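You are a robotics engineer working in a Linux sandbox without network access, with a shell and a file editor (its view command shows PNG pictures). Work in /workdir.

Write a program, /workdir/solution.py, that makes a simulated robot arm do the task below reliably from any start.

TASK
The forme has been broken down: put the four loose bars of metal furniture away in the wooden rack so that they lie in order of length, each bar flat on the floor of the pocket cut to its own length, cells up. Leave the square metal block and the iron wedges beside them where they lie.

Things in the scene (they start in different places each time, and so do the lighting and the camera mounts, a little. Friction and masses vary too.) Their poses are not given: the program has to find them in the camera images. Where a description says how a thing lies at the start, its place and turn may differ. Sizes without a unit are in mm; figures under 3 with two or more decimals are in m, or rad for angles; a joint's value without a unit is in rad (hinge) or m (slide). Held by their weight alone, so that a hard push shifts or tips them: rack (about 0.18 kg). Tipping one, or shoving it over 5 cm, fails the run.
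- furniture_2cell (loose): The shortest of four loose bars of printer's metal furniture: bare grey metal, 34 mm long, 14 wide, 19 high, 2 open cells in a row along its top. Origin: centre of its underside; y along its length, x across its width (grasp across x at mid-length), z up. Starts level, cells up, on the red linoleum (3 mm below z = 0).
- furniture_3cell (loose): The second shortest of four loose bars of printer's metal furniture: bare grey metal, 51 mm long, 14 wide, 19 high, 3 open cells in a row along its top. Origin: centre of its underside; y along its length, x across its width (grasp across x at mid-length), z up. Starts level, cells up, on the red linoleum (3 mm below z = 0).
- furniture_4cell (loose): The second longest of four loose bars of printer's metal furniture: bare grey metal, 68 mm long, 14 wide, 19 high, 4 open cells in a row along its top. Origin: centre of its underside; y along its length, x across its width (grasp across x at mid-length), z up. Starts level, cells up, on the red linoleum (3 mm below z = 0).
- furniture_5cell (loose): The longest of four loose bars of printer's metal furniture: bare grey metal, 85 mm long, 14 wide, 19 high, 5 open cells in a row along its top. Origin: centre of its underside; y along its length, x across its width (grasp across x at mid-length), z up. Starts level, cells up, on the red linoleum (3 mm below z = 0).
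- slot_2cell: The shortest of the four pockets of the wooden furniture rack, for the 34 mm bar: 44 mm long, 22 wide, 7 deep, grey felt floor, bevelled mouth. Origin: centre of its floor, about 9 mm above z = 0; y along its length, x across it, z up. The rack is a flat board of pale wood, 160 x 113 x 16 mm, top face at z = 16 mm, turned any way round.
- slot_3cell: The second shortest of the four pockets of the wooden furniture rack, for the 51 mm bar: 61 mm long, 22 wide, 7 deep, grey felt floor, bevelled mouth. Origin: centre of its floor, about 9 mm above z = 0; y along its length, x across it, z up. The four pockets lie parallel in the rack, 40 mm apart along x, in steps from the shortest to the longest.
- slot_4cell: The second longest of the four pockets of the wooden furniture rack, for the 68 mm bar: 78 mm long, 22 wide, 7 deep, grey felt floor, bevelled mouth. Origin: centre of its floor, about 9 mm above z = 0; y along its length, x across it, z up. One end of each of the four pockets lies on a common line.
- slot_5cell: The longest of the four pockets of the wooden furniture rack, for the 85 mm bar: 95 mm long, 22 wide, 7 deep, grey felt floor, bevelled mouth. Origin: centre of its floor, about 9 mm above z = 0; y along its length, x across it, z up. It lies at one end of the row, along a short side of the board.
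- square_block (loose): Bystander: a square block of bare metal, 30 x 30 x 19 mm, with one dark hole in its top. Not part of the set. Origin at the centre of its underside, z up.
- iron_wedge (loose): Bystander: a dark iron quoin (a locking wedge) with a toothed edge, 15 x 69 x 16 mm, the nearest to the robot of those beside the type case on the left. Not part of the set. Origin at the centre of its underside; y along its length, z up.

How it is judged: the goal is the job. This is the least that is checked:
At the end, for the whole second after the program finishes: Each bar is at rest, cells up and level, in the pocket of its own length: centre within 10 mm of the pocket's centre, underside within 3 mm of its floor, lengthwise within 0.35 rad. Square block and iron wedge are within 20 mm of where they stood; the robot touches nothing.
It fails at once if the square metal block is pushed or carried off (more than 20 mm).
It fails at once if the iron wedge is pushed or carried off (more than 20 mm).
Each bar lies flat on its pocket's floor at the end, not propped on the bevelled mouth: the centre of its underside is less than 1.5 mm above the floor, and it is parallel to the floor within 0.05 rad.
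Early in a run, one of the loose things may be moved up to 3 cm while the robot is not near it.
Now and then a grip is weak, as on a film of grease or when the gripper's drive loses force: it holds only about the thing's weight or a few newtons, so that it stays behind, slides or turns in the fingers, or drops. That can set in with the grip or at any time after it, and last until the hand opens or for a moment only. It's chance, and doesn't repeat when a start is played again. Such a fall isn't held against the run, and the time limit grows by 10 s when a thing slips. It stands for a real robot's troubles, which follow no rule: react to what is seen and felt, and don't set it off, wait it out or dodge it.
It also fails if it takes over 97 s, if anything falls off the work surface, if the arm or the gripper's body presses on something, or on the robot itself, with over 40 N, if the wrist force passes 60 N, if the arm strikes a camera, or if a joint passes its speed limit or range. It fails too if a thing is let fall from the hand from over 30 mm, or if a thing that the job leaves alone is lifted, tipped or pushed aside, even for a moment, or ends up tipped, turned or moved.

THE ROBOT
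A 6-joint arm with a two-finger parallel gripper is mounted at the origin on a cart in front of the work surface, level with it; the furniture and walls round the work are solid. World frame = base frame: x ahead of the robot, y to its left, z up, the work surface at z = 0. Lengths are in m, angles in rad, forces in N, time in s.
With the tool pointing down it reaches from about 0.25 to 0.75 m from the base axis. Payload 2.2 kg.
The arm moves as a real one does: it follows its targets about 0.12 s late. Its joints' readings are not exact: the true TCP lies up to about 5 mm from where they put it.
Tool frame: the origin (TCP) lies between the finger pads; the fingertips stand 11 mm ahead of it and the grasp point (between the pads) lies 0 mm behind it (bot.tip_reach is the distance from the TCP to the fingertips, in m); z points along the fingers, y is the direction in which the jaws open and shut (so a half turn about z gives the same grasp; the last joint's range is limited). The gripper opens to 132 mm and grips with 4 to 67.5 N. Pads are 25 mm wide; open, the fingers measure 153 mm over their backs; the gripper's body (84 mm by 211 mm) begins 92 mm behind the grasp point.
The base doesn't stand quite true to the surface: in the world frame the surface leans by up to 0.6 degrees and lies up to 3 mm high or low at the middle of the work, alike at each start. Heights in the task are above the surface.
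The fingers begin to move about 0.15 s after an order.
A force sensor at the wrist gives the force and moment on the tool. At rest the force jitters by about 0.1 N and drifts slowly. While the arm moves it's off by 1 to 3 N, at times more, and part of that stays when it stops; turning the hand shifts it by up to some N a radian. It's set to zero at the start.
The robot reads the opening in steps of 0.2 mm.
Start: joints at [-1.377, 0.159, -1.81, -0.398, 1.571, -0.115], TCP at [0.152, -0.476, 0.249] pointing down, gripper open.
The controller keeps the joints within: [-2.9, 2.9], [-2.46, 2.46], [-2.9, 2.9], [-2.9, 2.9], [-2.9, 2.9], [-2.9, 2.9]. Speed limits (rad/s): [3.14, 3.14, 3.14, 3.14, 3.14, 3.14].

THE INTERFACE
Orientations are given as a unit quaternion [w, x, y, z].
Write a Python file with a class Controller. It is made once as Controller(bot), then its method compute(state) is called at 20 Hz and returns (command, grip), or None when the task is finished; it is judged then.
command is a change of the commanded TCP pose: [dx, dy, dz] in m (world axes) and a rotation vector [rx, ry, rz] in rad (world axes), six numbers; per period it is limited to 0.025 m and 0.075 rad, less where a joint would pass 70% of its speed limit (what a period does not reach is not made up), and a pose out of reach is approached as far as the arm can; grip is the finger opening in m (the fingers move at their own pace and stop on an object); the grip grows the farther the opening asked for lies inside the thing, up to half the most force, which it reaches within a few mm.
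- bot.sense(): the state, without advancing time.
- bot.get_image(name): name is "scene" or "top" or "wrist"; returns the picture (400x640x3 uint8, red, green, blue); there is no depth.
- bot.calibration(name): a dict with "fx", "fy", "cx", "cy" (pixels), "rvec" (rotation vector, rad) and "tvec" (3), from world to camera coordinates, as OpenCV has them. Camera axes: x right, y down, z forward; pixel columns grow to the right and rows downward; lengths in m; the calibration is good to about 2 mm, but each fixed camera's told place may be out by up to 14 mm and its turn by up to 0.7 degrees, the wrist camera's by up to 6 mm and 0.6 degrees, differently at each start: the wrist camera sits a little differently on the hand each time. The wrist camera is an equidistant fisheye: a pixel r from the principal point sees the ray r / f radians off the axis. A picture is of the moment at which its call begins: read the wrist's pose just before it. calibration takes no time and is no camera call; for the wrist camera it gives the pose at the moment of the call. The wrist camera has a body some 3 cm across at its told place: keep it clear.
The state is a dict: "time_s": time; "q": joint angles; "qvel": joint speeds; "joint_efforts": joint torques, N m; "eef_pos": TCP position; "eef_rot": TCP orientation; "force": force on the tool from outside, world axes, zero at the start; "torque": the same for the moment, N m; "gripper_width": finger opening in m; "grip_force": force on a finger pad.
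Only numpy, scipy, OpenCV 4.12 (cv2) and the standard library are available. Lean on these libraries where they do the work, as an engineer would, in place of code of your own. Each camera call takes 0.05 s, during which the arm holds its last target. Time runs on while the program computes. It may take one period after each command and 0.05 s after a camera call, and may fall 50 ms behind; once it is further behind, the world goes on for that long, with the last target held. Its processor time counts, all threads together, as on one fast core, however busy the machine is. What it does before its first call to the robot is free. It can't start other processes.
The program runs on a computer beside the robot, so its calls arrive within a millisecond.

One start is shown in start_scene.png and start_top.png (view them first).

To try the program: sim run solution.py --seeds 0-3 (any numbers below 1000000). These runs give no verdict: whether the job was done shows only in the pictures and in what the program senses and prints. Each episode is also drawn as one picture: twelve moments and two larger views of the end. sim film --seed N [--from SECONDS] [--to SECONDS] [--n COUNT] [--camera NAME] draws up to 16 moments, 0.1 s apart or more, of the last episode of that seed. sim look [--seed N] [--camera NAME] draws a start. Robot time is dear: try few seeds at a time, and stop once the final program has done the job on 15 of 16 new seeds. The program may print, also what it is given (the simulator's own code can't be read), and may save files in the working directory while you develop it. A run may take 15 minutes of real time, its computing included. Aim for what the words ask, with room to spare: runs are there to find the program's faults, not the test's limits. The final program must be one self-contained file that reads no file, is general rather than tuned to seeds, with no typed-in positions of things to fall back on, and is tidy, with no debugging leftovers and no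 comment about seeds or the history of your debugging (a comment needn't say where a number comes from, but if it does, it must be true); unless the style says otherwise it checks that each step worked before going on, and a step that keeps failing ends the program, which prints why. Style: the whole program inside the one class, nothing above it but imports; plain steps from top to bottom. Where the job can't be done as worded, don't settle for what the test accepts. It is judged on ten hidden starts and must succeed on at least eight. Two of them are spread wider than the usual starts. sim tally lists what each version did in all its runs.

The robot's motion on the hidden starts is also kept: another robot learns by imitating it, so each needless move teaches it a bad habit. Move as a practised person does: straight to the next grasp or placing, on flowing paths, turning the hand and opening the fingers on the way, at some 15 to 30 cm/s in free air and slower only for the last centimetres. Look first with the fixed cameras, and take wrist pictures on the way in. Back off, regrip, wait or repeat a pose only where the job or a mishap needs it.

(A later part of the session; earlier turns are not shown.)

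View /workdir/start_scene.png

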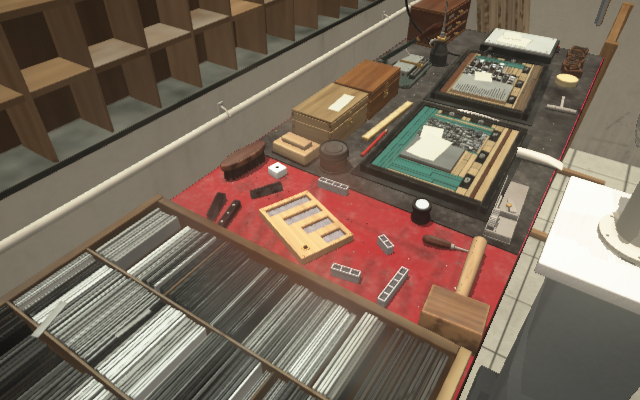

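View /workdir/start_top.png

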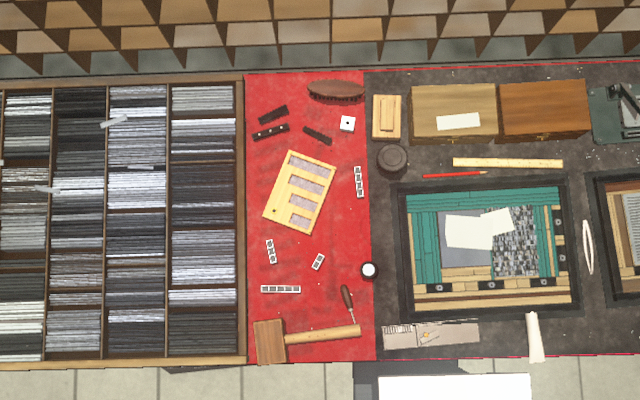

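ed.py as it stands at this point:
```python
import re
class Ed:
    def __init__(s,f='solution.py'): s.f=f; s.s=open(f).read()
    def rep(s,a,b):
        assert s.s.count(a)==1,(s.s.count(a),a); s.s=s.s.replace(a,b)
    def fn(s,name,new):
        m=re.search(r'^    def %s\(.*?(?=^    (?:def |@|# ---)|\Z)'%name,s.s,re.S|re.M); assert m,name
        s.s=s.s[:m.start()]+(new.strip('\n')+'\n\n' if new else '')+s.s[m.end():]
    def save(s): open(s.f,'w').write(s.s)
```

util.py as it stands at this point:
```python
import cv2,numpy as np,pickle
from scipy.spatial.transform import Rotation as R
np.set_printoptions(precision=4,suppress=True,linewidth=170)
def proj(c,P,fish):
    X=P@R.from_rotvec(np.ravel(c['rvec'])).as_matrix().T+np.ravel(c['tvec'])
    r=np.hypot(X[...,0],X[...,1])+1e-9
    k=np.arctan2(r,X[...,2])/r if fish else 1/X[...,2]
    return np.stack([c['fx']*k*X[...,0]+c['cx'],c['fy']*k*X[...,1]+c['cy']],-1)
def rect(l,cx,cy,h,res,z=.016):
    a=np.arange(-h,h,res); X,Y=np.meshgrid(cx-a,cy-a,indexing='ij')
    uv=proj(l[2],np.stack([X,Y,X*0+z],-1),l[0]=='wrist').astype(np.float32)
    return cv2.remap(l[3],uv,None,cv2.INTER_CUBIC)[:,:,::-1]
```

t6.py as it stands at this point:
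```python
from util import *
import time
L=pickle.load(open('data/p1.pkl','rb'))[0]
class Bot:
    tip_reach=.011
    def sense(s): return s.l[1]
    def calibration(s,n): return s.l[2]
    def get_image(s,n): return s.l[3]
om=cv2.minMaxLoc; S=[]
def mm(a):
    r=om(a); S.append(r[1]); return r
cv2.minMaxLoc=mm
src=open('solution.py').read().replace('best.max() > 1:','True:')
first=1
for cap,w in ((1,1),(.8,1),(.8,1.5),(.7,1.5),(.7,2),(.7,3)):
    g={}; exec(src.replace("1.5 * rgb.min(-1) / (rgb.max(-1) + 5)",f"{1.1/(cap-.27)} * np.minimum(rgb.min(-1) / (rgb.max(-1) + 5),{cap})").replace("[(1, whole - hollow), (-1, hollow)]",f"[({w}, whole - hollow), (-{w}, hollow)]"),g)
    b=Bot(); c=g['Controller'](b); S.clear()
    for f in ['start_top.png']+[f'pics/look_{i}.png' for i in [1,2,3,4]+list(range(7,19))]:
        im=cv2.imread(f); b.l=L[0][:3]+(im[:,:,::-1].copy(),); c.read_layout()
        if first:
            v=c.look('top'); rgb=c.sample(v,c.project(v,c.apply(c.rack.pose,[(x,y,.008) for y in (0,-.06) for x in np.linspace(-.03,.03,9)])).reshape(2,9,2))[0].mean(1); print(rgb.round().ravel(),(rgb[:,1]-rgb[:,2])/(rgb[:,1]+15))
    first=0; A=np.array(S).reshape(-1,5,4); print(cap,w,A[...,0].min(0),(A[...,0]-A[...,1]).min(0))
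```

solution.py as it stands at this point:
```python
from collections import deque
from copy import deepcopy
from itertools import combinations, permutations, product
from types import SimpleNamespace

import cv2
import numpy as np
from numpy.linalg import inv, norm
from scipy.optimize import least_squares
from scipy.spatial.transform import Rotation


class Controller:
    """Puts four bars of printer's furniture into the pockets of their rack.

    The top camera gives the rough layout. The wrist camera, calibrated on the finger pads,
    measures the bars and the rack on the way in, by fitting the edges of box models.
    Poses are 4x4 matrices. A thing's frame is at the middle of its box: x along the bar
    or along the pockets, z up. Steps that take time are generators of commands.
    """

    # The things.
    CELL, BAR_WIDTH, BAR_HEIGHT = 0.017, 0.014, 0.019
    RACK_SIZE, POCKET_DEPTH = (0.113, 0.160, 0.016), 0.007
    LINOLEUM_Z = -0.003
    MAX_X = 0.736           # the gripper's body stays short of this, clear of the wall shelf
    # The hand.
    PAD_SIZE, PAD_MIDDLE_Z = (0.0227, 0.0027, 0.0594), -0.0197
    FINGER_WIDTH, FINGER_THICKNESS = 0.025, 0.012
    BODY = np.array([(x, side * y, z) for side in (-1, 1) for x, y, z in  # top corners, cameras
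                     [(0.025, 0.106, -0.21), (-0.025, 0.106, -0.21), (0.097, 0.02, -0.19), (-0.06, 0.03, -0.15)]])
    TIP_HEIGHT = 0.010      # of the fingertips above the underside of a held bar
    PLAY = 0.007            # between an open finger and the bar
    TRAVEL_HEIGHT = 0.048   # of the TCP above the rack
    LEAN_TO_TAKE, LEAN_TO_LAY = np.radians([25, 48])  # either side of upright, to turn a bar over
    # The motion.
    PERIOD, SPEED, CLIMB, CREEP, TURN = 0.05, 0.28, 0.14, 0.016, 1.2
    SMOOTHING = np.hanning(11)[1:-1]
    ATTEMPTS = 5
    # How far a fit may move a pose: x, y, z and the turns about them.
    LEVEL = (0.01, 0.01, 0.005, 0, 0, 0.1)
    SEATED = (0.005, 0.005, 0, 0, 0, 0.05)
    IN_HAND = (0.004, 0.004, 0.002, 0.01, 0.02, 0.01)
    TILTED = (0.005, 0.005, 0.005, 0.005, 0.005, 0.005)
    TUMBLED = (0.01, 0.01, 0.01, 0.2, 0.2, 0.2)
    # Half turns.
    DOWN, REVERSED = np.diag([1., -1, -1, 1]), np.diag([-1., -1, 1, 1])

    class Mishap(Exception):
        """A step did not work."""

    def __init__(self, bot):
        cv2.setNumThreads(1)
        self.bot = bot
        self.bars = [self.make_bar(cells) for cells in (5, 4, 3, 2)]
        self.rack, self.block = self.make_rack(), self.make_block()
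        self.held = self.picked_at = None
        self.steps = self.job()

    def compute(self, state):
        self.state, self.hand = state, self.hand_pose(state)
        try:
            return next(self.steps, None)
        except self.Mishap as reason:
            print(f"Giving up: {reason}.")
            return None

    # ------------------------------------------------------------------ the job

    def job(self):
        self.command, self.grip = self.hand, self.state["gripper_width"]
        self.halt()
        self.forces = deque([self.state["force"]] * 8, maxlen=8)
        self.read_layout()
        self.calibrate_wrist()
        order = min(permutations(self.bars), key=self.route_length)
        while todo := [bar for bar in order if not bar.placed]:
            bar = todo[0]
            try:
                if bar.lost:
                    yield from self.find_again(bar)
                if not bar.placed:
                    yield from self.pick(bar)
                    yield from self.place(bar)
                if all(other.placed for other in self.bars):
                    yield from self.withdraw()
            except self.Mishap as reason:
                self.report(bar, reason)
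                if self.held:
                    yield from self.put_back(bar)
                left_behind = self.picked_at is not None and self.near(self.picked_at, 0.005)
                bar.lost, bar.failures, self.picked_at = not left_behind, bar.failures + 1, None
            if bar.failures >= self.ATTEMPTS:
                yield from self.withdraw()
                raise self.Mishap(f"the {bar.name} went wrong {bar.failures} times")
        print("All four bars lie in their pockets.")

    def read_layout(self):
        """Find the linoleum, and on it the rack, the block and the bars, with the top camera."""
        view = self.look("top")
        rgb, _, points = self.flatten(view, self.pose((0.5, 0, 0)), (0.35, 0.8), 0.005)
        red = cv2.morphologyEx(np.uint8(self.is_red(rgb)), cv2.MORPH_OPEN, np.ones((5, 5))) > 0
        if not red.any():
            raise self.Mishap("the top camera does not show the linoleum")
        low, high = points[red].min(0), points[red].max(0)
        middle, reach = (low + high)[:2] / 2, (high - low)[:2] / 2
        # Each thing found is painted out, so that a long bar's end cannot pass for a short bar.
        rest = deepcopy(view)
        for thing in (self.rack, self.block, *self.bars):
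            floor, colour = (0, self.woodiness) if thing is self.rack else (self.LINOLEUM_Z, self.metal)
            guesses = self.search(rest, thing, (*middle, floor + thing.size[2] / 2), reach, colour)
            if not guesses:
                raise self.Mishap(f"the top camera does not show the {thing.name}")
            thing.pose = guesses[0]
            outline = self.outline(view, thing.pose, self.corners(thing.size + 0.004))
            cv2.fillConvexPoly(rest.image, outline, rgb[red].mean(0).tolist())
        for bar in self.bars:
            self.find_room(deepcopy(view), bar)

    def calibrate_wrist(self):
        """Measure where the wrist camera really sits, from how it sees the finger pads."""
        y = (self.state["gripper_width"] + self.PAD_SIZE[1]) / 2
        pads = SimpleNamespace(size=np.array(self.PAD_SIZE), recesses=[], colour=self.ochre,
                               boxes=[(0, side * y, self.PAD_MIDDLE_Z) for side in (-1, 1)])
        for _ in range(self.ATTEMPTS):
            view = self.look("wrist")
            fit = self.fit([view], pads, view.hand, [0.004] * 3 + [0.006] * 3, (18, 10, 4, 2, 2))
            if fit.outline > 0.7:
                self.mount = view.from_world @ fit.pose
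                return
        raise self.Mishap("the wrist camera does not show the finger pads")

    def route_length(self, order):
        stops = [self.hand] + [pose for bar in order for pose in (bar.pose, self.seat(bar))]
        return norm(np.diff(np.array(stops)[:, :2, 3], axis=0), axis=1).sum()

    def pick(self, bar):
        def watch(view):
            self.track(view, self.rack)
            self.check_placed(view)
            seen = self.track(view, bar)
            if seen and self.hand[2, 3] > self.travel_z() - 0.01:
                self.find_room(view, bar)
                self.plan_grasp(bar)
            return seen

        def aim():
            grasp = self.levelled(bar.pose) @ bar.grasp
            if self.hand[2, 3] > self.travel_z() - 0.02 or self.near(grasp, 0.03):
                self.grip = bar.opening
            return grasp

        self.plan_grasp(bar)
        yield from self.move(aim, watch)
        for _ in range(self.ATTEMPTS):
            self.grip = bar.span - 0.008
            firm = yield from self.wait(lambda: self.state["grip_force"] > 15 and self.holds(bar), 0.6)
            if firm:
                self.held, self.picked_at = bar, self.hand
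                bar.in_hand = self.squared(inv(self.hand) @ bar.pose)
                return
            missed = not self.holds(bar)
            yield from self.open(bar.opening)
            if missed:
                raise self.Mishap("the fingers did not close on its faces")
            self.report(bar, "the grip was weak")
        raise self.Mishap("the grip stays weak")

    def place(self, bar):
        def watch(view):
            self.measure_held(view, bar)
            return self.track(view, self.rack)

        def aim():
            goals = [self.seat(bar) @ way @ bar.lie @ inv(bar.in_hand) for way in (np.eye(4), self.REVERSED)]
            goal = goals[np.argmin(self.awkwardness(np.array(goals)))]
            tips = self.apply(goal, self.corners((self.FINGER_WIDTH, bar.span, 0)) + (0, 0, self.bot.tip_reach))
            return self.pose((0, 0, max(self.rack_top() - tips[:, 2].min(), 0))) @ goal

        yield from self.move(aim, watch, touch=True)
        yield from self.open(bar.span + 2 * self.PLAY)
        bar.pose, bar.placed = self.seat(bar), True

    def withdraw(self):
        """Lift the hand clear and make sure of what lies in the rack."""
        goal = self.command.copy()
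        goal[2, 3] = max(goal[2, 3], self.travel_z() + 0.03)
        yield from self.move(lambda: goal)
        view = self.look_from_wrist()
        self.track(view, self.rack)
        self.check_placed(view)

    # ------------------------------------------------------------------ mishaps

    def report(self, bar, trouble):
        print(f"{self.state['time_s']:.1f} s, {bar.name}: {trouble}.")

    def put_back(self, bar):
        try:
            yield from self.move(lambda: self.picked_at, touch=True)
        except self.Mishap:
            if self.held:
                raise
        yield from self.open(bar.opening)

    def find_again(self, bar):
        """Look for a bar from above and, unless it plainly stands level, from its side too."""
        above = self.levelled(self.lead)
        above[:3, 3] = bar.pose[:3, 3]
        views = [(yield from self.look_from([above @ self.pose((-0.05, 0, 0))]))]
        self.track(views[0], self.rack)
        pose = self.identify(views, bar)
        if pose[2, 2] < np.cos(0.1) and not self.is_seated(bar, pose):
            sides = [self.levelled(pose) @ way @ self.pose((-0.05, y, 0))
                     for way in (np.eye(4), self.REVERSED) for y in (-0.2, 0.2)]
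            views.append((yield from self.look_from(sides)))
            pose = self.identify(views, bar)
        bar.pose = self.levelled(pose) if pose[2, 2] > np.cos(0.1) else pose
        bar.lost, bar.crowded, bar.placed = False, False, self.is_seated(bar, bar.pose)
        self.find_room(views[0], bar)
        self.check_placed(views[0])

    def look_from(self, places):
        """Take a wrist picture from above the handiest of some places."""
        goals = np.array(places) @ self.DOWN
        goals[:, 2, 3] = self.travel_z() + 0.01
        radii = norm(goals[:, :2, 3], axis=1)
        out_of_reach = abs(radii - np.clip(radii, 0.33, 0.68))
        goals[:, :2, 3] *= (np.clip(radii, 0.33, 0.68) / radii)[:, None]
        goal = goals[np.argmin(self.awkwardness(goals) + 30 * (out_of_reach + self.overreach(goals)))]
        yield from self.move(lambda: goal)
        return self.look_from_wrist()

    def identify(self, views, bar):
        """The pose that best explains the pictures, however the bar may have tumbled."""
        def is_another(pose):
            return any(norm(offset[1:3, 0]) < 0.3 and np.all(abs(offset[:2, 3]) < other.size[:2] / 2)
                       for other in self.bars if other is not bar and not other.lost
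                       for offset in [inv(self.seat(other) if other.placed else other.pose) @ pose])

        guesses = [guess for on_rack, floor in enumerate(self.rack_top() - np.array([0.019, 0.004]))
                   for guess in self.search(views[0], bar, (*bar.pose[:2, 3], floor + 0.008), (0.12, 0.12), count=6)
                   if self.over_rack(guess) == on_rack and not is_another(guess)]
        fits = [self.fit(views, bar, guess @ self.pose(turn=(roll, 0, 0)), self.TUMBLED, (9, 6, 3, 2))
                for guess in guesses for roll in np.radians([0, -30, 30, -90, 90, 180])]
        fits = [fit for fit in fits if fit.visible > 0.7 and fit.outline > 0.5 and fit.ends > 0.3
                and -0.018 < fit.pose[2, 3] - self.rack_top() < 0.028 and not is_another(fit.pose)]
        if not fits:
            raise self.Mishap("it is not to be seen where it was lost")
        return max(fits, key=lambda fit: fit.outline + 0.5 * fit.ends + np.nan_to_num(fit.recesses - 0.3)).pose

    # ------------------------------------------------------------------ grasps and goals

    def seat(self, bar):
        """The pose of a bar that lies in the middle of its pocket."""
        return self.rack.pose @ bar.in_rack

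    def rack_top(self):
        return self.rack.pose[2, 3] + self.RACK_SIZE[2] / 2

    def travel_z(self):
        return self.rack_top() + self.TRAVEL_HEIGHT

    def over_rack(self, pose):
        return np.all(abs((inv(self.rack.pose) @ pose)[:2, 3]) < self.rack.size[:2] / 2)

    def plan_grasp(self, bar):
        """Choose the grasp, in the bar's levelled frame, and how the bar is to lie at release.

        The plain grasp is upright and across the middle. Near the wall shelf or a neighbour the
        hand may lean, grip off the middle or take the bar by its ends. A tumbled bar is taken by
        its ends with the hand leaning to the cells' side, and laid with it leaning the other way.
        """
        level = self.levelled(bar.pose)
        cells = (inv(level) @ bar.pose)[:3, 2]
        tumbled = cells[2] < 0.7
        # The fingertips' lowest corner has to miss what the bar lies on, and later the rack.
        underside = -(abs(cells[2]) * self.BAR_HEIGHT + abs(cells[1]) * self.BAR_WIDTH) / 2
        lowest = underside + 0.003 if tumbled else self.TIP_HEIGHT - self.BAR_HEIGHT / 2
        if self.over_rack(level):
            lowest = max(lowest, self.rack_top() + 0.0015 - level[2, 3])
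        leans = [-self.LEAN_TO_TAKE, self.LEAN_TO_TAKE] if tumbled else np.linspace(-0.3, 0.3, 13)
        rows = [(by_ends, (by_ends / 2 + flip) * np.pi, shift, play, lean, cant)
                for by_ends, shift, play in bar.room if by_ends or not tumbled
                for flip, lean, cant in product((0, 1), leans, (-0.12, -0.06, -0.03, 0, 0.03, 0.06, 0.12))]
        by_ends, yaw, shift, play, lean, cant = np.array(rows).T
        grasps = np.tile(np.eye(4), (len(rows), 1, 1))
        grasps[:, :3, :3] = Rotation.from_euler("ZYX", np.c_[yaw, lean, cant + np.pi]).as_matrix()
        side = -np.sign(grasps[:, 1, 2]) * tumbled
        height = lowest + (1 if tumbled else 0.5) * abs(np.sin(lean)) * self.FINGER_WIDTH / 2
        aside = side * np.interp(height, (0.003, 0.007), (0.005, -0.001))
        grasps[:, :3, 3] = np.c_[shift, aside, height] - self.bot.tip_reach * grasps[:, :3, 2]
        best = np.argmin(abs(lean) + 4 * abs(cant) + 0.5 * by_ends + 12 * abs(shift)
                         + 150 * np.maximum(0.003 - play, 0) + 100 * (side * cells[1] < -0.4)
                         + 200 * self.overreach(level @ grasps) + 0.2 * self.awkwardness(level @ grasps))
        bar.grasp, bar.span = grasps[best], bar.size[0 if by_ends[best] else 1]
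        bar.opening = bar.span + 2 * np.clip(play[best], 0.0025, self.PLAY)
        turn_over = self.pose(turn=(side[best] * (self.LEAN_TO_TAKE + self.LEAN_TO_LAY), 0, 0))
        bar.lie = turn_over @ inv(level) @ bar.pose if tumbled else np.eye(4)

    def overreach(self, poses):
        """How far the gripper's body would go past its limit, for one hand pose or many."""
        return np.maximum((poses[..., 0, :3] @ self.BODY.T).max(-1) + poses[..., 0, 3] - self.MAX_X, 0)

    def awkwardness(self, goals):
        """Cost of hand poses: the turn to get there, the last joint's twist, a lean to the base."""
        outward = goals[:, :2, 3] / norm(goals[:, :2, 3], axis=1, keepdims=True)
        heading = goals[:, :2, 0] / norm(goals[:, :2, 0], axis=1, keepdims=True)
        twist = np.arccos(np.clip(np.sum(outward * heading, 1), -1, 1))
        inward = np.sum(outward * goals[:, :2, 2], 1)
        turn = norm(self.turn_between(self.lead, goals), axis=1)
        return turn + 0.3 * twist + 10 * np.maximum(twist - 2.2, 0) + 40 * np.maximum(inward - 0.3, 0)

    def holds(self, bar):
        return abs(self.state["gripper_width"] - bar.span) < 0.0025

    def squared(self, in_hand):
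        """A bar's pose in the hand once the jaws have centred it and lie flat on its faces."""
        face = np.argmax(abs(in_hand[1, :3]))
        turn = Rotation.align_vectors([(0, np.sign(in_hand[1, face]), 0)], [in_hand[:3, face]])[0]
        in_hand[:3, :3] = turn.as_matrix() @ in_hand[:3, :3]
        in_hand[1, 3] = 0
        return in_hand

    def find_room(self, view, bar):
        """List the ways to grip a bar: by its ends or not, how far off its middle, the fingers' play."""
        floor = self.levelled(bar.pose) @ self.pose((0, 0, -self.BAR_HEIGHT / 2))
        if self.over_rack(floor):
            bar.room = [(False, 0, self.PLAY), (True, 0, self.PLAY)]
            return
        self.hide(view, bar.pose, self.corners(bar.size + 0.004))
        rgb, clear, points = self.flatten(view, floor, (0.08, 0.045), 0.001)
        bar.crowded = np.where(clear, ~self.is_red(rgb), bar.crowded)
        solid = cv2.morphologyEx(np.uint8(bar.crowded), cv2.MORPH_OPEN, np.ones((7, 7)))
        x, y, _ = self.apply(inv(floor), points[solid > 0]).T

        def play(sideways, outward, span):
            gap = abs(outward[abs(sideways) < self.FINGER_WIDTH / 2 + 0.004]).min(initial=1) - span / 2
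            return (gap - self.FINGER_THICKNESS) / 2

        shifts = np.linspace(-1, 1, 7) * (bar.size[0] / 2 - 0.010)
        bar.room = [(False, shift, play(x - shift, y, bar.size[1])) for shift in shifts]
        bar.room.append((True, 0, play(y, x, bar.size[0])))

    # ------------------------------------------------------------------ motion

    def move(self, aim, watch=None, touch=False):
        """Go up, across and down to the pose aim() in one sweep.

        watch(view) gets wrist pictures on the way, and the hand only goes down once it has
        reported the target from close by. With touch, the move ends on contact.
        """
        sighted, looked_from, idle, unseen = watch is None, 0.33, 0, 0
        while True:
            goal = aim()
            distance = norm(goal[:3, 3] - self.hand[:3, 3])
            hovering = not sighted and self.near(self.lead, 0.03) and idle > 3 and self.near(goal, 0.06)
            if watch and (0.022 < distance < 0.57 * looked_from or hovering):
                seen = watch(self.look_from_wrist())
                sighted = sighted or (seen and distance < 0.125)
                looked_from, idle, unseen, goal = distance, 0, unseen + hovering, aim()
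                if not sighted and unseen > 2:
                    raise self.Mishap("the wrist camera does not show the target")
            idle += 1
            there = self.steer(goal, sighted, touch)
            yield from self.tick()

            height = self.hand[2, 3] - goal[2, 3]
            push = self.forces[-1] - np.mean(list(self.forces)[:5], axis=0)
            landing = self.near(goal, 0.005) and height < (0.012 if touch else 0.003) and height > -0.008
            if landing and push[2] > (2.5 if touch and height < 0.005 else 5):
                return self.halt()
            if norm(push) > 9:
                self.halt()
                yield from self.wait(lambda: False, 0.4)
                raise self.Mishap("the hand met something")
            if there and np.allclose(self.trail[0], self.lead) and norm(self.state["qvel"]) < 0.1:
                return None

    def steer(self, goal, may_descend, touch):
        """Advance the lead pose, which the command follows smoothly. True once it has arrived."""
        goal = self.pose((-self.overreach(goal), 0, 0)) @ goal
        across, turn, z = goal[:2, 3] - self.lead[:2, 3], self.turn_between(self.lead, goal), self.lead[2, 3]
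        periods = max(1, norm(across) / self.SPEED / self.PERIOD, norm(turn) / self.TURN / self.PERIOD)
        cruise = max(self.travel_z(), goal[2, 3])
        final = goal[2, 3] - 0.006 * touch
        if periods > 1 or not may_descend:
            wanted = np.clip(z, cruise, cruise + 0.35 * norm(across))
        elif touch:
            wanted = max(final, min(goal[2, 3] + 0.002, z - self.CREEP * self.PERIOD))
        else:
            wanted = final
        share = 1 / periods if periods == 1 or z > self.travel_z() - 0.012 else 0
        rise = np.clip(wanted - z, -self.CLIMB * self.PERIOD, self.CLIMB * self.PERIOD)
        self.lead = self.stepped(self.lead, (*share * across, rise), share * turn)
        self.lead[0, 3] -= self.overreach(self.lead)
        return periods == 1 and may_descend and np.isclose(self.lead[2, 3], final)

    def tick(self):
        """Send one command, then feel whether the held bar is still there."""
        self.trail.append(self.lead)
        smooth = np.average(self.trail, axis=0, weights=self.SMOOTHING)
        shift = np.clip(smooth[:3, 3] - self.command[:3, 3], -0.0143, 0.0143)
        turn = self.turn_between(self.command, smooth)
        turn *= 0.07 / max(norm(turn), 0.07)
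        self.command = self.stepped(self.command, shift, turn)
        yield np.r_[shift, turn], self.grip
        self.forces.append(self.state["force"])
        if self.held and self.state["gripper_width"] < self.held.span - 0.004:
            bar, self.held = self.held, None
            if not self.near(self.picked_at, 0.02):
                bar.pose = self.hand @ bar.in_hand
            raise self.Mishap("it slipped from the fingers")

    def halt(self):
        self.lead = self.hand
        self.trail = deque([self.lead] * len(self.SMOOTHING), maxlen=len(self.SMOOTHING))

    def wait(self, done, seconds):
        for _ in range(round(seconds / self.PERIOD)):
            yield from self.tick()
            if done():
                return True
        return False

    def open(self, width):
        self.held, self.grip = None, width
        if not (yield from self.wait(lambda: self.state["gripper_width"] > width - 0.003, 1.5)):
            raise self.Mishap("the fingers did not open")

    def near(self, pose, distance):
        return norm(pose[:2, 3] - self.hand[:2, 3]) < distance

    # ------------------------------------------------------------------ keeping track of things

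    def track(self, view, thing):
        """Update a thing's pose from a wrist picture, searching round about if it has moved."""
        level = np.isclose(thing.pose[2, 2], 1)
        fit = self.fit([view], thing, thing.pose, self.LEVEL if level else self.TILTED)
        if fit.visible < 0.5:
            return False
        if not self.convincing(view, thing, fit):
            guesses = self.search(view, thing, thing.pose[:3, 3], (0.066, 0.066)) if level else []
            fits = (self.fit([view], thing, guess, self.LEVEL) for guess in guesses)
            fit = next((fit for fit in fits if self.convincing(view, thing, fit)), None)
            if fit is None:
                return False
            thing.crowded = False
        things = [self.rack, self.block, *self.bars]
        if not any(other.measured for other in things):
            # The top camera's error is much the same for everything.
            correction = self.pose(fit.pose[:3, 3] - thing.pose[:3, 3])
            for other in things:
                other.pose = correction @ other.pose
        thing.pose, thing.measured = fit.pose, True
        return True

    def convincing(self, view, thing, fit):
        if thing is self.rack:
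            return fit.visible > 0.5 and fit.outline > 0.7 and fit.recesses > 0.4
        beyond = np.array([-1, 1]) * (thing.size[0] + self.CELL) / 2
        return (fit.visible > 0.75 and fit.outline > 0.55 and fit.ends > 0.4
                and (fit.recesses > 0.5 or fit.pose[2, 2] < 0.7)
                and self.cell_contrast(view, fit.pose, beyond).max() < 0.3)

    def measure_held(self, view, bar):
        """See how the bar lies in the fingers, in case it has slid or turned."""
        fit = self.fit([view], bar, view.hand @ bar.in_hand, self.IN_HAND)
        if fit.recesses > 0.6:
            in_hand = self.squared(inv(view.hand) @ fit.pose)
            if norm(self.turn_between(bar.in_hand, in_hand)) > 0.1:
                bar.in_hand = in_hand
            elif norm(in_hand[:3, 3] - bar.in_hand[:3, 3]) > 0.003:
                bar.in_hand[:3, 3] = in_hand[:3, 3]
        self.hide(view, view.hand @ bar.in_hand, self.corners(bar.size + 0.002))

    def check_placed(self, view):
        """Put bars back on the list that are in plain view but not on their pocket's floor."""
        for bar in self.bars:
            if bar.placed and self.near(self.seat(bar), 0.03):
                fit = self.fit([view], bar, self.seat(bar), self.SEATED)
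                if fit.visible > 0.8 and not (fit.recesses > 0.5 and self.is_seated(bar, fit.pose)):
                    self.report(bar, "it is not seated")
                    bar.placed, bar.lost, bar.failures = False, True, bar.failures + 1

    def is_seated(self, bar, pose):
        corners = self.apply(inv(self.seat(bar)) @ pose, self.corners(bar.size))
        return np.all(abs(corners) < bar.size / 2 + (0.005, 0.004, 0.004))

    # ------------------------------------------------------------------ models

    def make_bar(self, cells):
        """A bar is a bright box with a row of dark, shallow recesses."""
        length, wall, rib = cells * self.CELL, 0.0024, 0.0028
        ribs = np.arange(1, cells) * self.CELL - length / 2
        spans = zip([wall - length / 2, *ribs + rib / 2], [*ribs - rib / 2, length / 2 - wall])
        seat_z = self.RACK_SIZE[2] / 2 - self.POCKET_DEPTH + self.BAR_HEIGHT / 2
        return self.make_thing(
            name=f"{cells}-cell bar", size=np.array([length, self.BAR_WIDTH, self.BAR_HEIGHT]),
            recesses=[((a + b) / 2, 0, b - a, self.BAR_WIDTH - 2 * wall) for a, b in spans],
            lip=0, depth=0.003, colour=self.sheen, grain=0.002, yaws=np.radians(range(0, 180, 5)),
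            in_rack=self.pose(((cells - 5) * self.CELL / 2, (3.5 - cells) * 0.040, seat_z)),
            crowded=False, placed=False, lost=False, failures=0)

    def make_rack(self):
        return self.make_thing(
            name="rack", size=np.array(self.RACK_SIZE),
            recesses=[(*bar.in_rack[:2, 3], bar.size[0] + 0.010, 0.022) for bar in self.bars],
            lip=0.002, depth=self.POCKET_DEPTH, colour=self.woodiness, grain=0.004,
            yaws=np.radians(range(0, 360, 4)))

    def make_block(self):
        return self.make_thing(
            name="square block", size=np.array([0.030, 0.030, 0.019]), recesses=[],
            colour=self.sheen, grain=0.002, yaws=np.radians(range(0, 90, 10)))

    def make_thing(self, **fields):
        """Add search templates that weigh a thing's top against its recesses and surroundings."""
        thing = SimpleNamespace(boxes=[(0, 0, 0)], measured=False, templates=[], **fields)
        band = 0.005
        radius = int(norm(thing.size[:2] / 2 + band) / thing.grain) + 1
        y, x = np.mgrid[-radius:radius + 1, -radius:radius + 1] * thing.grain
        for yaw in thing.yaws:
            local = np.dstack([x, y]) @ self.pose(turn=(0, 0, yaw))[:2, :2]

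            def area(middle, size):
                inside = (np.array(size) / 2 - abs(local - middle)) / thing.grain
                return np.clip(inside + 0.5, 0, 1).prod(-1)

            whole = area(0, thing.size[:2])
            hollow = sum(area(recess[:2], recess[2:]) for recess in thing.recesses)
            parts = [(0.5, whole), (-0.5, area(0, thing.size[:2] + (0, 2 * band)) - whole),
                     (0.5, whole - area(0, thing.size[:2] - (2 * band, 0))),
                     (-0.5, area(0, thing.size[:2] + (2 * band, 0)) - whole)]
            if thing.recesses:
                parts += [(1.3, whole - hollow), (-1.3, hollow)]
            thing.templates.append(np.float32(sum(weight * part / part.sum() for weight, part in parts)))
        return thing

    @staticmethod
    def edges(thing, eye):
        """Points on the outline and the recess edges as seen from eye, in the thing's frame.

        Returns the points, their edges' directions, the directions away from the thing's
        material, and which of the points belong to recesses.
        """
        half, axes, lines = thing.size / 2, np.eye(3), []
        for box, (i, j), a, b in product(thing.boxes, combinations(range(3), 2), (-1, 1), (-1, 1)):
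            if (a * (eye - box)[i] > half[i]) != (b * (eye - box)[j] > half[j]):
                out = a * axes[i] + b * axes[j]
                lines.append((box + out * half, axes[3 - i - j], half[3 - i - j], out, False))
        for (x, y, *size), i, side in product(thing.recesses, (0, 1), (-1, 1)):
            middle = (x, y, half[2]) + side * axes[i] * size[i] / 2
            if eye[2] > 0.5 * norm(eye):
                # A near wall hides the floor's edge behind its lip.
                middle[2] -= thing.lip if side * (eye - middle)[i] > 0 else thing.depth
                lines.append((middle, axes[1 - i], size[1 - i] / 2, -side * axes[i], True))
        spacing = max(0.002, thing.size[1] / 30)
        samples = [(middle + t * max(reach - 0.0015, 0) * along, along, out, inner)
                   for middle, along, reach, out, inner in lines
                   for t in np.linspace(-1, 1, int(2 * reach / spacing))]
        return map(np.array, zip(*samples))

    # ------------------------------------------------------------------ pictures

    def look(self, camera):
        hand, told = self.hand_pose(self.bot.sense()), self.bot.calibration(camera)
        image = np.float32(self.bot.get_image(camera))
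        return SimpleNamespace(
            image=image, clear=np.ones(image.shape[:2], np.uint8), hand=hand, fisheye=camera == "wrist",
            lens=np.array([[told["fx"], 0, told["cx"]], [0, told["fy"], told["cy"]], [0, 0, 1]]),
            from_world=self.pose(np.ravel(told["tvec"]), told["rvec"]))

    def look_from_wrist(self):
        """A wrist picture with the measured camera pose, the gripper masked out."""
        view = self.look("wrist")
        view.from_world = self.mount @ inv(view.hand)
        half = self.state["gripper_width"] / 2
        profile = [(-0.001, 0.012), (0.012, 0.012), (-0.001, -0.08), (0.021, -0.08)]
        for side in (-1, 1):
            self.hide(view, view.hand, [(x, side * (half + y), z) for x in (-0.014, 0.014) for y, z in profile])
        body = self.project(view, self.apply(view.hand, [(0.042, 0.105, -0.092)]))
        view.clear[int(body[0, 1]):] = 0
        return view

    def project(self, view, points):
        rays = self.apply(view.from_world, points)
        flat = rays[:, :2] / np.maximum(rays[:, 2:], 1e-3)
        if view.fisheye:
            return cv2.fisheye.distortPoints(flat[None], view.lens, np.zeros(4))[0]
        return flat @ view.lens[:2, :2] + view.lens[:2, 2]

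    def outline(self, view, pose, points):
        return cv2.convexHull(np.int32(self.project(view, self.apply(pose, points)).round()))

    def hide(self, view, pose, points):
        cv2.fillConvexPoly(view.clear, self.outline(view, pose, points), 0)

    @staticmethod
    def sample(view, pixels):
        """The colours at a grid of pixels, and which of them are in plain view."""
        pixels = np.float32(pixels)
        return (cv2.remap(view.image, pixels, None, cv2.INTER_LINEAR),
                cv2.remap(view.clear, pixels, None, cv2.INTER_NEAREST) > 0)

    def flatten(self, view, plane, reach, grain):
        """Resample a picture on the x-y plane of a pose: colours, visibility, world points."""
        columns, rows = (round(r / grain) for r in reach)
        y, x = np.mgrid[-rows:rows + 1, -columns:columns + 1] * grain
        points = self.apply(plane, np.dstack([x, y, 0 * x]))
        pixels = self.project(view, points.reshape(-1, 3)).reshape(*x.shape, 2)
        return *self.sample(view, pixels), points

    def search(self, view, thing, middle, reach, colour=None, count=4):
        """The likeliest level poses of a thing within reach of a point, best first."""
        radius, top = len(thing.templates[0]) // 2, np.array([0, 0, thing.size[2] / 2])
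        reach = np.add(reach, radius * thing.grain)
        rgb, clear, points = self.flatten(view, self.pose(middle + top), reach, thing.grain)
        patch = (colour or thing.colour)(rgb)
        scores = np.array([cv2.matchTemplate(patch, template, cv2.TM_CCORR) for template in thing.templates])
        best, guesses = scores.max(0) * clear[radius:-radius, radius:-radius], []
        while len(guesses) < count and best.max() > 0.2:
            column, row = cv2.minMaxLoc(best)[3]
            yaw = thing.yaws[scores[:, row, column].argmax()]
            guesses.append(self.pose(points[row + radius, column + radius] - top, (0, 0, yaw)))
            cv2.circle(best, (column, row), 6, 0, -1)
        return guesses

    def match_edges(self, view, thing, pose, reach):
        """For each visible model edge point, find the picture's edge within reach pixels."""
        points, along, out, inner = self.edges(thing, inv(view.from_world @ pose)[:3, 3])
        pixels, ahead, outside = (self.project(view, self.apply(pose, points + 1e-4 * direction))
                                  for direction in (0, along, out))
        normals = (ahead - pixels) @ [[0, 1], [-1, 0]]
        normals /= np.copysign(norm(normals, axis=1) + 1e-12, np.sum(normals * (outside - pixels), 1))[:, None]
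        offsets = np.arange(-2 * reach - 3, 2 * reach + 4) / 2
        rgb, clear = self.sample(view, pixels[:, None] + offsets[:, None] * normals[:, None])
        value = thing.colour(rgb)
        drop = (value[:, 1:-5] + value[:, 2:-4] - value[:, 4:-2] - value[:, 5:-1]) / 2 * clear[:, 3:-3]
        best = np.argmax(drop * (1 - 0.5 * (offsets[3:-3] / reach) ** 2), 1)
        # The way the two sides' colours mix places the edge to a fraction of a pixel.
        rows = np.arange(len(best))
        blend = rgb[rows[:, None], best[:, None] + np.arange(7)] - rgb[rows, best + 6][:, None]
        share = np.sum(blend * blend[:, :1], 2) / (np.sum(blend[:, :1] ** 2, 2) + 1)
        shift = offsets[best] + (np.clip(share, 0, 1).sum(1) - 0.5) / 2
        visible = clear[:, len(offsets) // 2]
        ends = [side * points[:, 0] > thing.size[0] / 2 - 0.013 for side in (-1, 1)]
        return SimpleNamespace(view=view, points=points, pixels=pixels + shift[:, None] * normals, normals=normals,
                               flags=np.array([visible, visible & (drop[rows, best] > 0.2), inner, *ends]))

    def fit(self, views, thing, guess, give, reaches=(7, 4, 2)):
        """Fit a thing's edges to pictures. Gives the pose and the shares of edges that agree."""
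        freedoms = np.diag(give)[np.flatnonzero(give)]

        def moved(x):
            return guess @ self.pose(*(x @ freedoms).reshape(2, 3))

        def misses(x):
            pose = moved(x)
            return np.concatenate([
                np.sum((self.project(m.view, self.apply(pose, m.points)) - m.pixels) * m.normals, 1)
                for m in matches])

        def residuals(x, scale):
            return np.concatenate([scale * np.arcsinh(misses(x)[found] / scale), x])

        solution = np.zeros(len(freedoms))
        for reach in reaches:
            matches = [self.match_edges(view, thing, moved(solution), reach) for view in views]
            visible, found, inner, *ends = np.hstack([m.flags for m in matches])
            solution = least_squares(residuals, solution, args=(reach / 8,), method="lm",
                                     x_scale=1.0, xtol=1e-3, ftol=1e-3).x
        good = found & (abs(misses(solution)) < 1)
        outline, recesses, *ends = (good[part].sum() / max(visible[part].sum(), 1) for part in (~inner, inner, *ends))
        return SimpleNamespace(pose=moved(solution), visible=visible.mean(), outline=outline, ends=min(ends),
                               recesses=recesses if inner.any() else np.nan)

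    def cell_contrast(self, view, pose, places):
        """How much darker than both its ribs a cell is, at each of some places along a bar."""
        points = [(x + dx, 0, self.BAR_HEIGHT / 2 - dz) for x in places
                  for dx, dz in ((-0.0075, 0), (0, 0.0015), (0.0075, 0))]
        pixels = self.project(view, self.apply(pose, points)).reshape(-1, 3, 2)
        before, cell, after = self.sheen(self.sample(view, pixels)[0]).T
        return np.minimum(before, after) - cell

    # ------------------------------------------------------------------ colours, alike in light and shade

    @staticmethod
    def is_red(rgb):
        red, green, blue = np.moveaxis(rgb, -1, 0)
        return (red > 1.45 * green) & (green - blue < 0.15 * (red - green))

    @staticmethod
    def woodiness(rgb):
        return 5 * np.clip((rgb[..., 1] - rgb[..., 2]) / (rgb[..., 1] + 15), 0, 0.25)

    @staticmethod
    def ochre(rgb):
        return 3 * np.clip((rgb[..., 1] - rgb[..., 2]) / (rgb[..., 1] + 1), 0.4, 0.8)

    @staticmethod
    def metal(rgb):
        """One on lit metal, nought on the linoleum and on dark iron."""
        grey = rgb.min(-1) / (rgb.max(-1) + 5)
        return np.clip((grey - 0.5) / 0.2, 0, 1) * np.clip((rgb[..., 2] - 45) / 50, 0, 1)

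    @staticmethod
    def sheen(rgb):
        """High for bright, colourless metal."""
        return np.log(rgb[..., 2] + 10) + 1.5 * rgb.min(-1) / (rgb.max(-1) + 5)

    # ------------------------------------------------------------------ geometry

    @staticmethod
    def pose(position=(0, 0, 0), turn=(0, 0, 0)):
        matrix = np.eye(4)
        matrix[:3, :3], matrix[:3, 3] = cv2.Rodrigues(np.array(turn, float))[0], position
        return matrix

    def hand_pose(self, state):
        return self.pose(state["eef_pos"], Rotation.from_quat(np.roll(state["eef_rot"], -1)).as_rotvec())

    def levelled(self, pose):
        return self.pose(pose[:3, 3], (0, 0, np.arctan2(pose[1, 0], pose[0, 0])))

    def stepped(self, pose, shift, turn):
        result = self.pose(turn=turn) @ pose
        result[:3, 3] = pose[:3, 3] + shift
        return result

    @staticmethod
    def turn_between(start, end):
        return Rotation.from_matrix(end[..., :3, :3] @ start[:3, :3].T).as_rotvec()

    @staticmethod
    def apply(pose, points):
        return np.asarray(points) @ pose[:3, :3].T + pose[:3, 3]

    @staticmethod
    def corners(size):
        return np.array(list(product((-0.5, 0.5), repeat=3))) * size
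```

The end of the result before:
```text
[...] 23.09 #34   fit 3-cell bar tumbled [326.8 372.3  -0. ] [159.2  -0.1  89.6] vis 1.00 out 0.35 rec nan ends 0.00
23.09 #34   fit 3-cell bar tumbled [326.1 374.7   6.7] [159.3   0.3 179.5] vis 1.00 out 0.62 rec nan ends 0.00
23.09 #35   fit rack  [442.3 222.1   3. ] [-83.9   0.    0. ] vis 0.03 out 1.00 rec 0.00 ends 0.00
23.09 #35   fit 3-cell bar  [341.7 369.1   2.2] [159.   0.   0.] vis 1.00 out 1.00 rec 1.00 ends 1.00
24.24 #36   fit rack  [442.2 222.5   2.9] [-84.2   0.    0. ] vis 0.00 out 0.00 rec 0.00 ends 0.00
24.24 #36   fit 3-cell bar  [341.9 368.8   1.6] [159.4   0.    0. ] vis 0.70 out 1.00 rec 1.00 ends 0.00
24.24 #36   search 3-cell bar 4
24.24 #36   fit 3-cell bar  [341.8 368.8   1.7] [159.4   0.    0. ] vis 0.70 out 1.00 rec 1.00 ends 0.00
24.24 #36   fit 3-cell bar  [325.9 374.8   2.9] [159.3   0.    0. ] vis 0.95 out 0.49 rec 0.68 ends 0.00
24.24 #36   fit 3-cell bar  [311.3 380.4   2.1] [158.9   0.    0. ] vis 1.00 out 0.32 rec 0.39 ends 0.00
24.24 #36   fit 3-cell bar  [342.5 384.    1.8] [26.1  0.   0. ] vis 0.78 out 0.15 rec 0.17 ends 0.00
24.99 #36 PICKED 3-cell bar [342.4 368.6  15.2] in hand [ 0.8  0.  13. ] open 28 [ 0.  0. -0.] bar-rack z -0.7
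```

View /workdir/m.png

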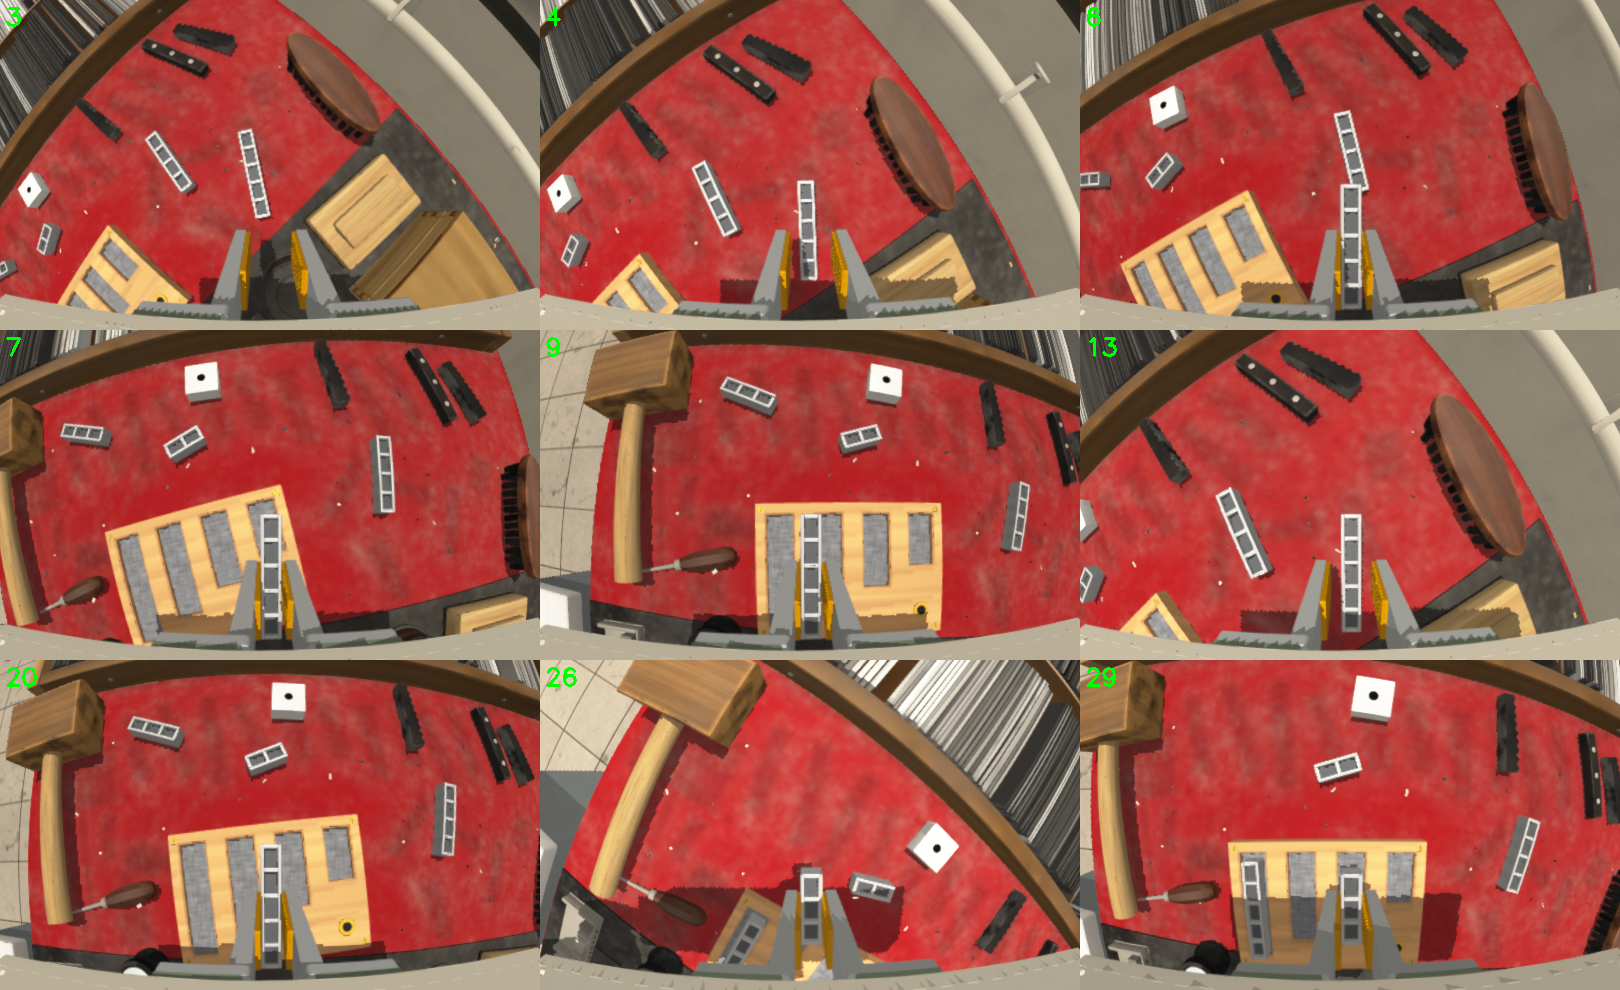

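```bash
cd /workdir; python3 - <<'E'
from ed import Ed
e=Ed()
e.rep('''        body = self.project(view, self.apply(view.hand, [(0.042, 0.105, -0.092)]))
        view.clear[int(body[0, 1]):] = 0
''','''        brim = self.project(view, self.apply(view.hand, [(0.023, y, -0.092) for y in np.linspace(-0.25, 0.25, 21)]))
        rows, columns = view.clear.shape
        cv2.fillPoly(view.clear, [np.int32([(0, rows), *brim, (columns, rows)])], 0)
''')
e.rep('''        scores = np.array([cv2.matchTemplate''','''        patch[~clear] = (patch.min() + patch.max()) / 2
        scores = np.array([cv2.matchTemplate''')
e.rep("scores.max(0) * clear[radius:-radius, radius:-radius], []","scores.max(0), []")
e.fn("make_block","")
e.rep("self.rack, self.block = self.make_rack(), self.make_block()","self.rack = self.make_rack()")
e.rep("(self.rack, self.block, *self.bars)","(self.rack, *self.bars)")
e.rep("the rack, the block and the bars","the rack and the bars")
e.fn("track",'''
    def track(self, view, thing):
        """Update a thing's pose from a wrist picture, searching round about if it has moved.

        True if it is seen, False if it is missing, None if its place is out of sight.
        """
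        level = np.isclose(thing.pose[2, 2], 1)
        fit = self.fit([view], thing, thing.pose, self.LEVEL if level else self.TILTED)
        if fit.visible < thing.enough_visible:
            return None
        if not self.convincing(view, thing, fit):
            guesses = self.search(view, thing, thing.pose[:3, 3], (0.066, 0.066)) if level else []
            fits = (self.fit([view], thing, guess, self.LEVEL) for guess in guesses)
            fit = next((fit for fit in fits if self.convincing(view, thing, fit)), None)
            if fit is None:
                return False
            thing.crowded = False
        things = [self.rack, *self.bars]
        if not any(other.measured for other in things):
            # The top camera's error is much the same for everything.
            correction = self.pose(fit.pose[:3, 3] - thing.pose[:3, 3])
            for other in things:
                other.pose = correction @ other.pose
        thing.pose, thing.measured = fit.pose, True
        return True
''')
e.fn("convincing",'''
    def convincing(self, view, thing, fit):
        if fit.visible < thing.enough_visible:
            return False
        if thing is self.rack:
            return fit.outline > 0.75 and fit.recesses > 0.5
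        beyond = np.array([-1, 1]) * (thing.size[0] + self.CELL) / 2
        return (fit.outline > 0.55 and fit.ends > 0.4 and (fit.recesses > 0.5 or fit.pose[2, 2] < 0.7)
                and self.cell_contrast(view, fit.pose, beyond).max() < 0.3)
''')
e.rep("crowded=False, placed","enough_visible=0.65, crowded=False, placed")
e.rep("yaws=np.radians(range(0, 360, 4)))","yaws=np.radians(range(0, 360, 4)), enough_visible=0.4)")
e.rep("                sighted = sighted or (seen and distance < 0.125)\n","                sighted = sighted if seen is None else seen and distance < 0.125\n")
e.rep('''        bar.pose, bar.placed = self.seat(bar), True
''','''        bar.pose, bar.placed, self.picked_at = self.seat(bar), True, None
        self.check_placed(self.look_from_wrist())
''')
e.rep("            self.check_placed(view)\n            seen","            seen")
e.rep('''        view = self.look_from_wrist()
        self.track(view, self.rack)
        self.check_placed(view)
''','''        self.check_placed(self.look_from_wrist())
''')
e.rep('''        for bar in self.bars:
            if bar.placed and self.near(self.seat(bar), 0.03):''','''        self.track(view, self.rack)
        for bar in self.bars:
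            if bar.placed and self.near(self.seat(bar), 0.135):''')
e.rep("fit.visible > 0.8 and not (fit.recesses > 0.5","fit.visible > 0.5 and not (fit.recesses > 0.45")
e.rep("        self.track(views[0], self.rack)\n","        self.check_placed(views[0])\n")
e.rep("        self.find_room(views[0], bar)\n        self.check_placed(views[0])\n","        self.find_room(views[0], bar)\n")
# an end that is out of sight makes the whole bar count as out of sight
e.rep('''        return SimpleNamespace(pose=moved(solution), visible=visible.mean(), outline''','''        return SimpleNamespace(pose=moved(solution), visible=visible.mean(), outline''')
e.rep("        if fit.visible < thing.enough_visible:\n            return None\n","        if fit.visible < thing.enough_visible or (thing is not self.rack and fit.end_hidden):\n            return None\n")
e.rep("        outline, recesses, *ends = (good","        end_hidden = min(visible[end].mean() for end in ends) < 0.3\n        outline, recesses, *ends = (good")
e.rep("recesses=recesses if inner.any() else np.nan)","end_hidden=end_hidden, recesses=recesses if inner.any() else np.nan)")
e.save()
E
for s in $(seq 16 35); do sim look --seed $s --camera top >/dev/null; done
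cat > t6.py <<'E'
from util import *
L=pickle.load(open('data/p1.pkl','rb'))[0]
class Bot:
    tip_reach=.011
    def sense(s): return s.l[1]
    def calibration(s,n): return s.l[2]
    def get_image(s,n): return s.l[3]
if __name__=='__main__':
  om=cv2.minMaxLoc; S=[]
  def mm(a):
    r=om(a); S.append(r[1]); return r
  cv2.minMaxLoc=mm
  src=open('solution.py').read().replace('best.max() > 0.2:','True:')
  for g0,k in ((.5,0),(.45,0),(.4,0),(.45,.15),(.45,.3),(.5,.3)):
    g={}; exec(src.replace("return np.clip((grey - 0.5) / 0.2, 0, 1)",f"return (1+{k}*(rgb[...,2]/128-1))*np.clip((grey - {g0}) / 0.2, 0, 1)"),g)
    b=Bot(); c=g['Controller'](b); S.clear()
    for f in ['start_top.png']+[f'pics/look_{i}.png' for i in [1,2,3,4]+list(range(7,39))]:
        im=cv2.imread(f); b.l=L[0][:3]+(im[:,:,::-1].copy(),); c.read_layout()
    A=np.array(S).reshape(-1,5,4); print(g0,k,A[...,0].min(0),(A[...,0]/A[...,1]).min(0),np.sort(A[:,1,0]/A[:,1,1])[:4])
E
OMP_NUM_THREADS=1 python3 t6.py
cat > t9.py <<'E'
from t6 import *
from solution import Controller
L=pickle.load(open('data/r_1eb0a.pkl','rb'))[0]
b=Bot(); c=Controller(b); b.l=L[0]; c.read_layout(); b.l=L[1]; c.state=L[1][1]; c.calibrate_wrist()
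for i in (6,7,8,9,11,19,20,22,27,28,30):
    b.l=L[i]; c.state=L[i][1]; out=[]
    for d in ((0,0),(.017,0),(-.03,0),(0,.03),(.04,-.02),(0,-.03)):
        c.rack.pose=c.pose((.4425+d[0],.222+d[1],.003),(0,0,-1.47)); c.rack.measured=True
        r=c.track(c.look_from_wrist(),c.rack); out.append((c.rack.pose[:3,3]*1e3).round(1) if r else r)
    print(i,*out)
E
python3 t9.py
```

```text
0.5 0 [1.1419 0.6071 0.6305 0.6361 0.6164] [1.3528 1.1097 1.2493 1.3228 1.0332] [1.1097 1.1973 1.2465 1.2578]
0.45 0 [1.1419 0.5561 0.5747 0.6102 0.591 ] [1.3528 1.0988 1.1455 1.2402 1.009 ] [1.0988 1.1593 1.1601 1.1779]
0.4 0 [1.1419 0.4975 0.5219 0.5848 0.5437] [1.3528 1.0408 1.0414 1.1853 1.0001] [1.0408 1.0556 1.086  1.1151]
0.45 0.15 [1.1419 0.6628 0.7309 0.715  0.7156] [1.3528 1.1371 1.1761 1.3076 1.0482] [1.1371 1.1904 1.2039 1.2439]
0.45 0.3 [1.1419 0.7843 0.8224 0.8198 0.8003] [1.3528 1.1718 1.205  1.3581 1.0389] [1.1718 1.2054 1.2228 1.2776]
0.5 0.3 [1.1419 0.8162 0.8247 0.8432 0.8015] [1.3528 1.1778 1.2537 1.3785 1.0506] [1.1778 1.2347 1.2683 1.2705]
6 [443.1 222.5   3.6] [443.1 222.5   3.6] [443.  222.5   3.6] [443.1 222.5   3.6] [443.1 222.5   3.6] None
7 [442.7 222.5   3.8] [442.7 222.5   3.8] [442.7 222.5   3.8] [442.7 222.5   3.8] [442.7 222.5   3.8] [442.7 222.5   3.8]
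8 [442.4 222.4   3.3] [442.4 222.4   3.3] [442.4 222.4   3.3] [442.4 222.4   3.3] [442.4 222.4   3.4] [442.4 222.4   3.3]
9 [442.2 222.5   3.3] [442.2 222.5   3.3] [442.2 222.5   3.3] [442.2 222.5   3.3] [442.2 222.4   3.3] [442.2 222.5   3.3]
11 [442.2 222.4   3.3] [442.2 222.4   3.3] [442.1 222.4   3.3] [442.2 222.4   3.3] [442.1 222.4   3.3] [442.2 222.4   3.3]
19 [442.7 222.4   3.9] [442.7 222.4   3.8] [442.7 222.4   3.9] [442.7 222.4   3.8] [442.7 222.4   3.8] [442.7 222.4   3.8]
20 [442.4 222.4   3.5] [442.4 222.4   3.5] [442.4 222.4   3.5] [442.4 222.4   3.5] [442.4 222.4   3.5] [442.4 222.4   3.5]
22 [442.  222.3   3.5] [442.  222.4   3.5] [441.9 222.4   3.5] [442.  222.3   3.5] [442.  222.4   3.5] [442.  222.3   3.5]
27 [442.5 221.9   2.6] [442.5 221.9   2.6] [442.5 221.9   2.6] [442.5 221.9   2.6] None None
28 [442.4 222.1   3.2] [442.4 222.1   3.2] [442.4 222.1   3.2] [442.4 222.1   3.2] [442.4 222.1   3.2] [442.4 222.1   3.2]
30 [442.5 222.1   3.4] [442.5 222.1   3.4] [442.5 222.1   3.4] [442.5 222.1   3.4] [442.5 222.1   3.4] [442.5 222.1   3.4]
```

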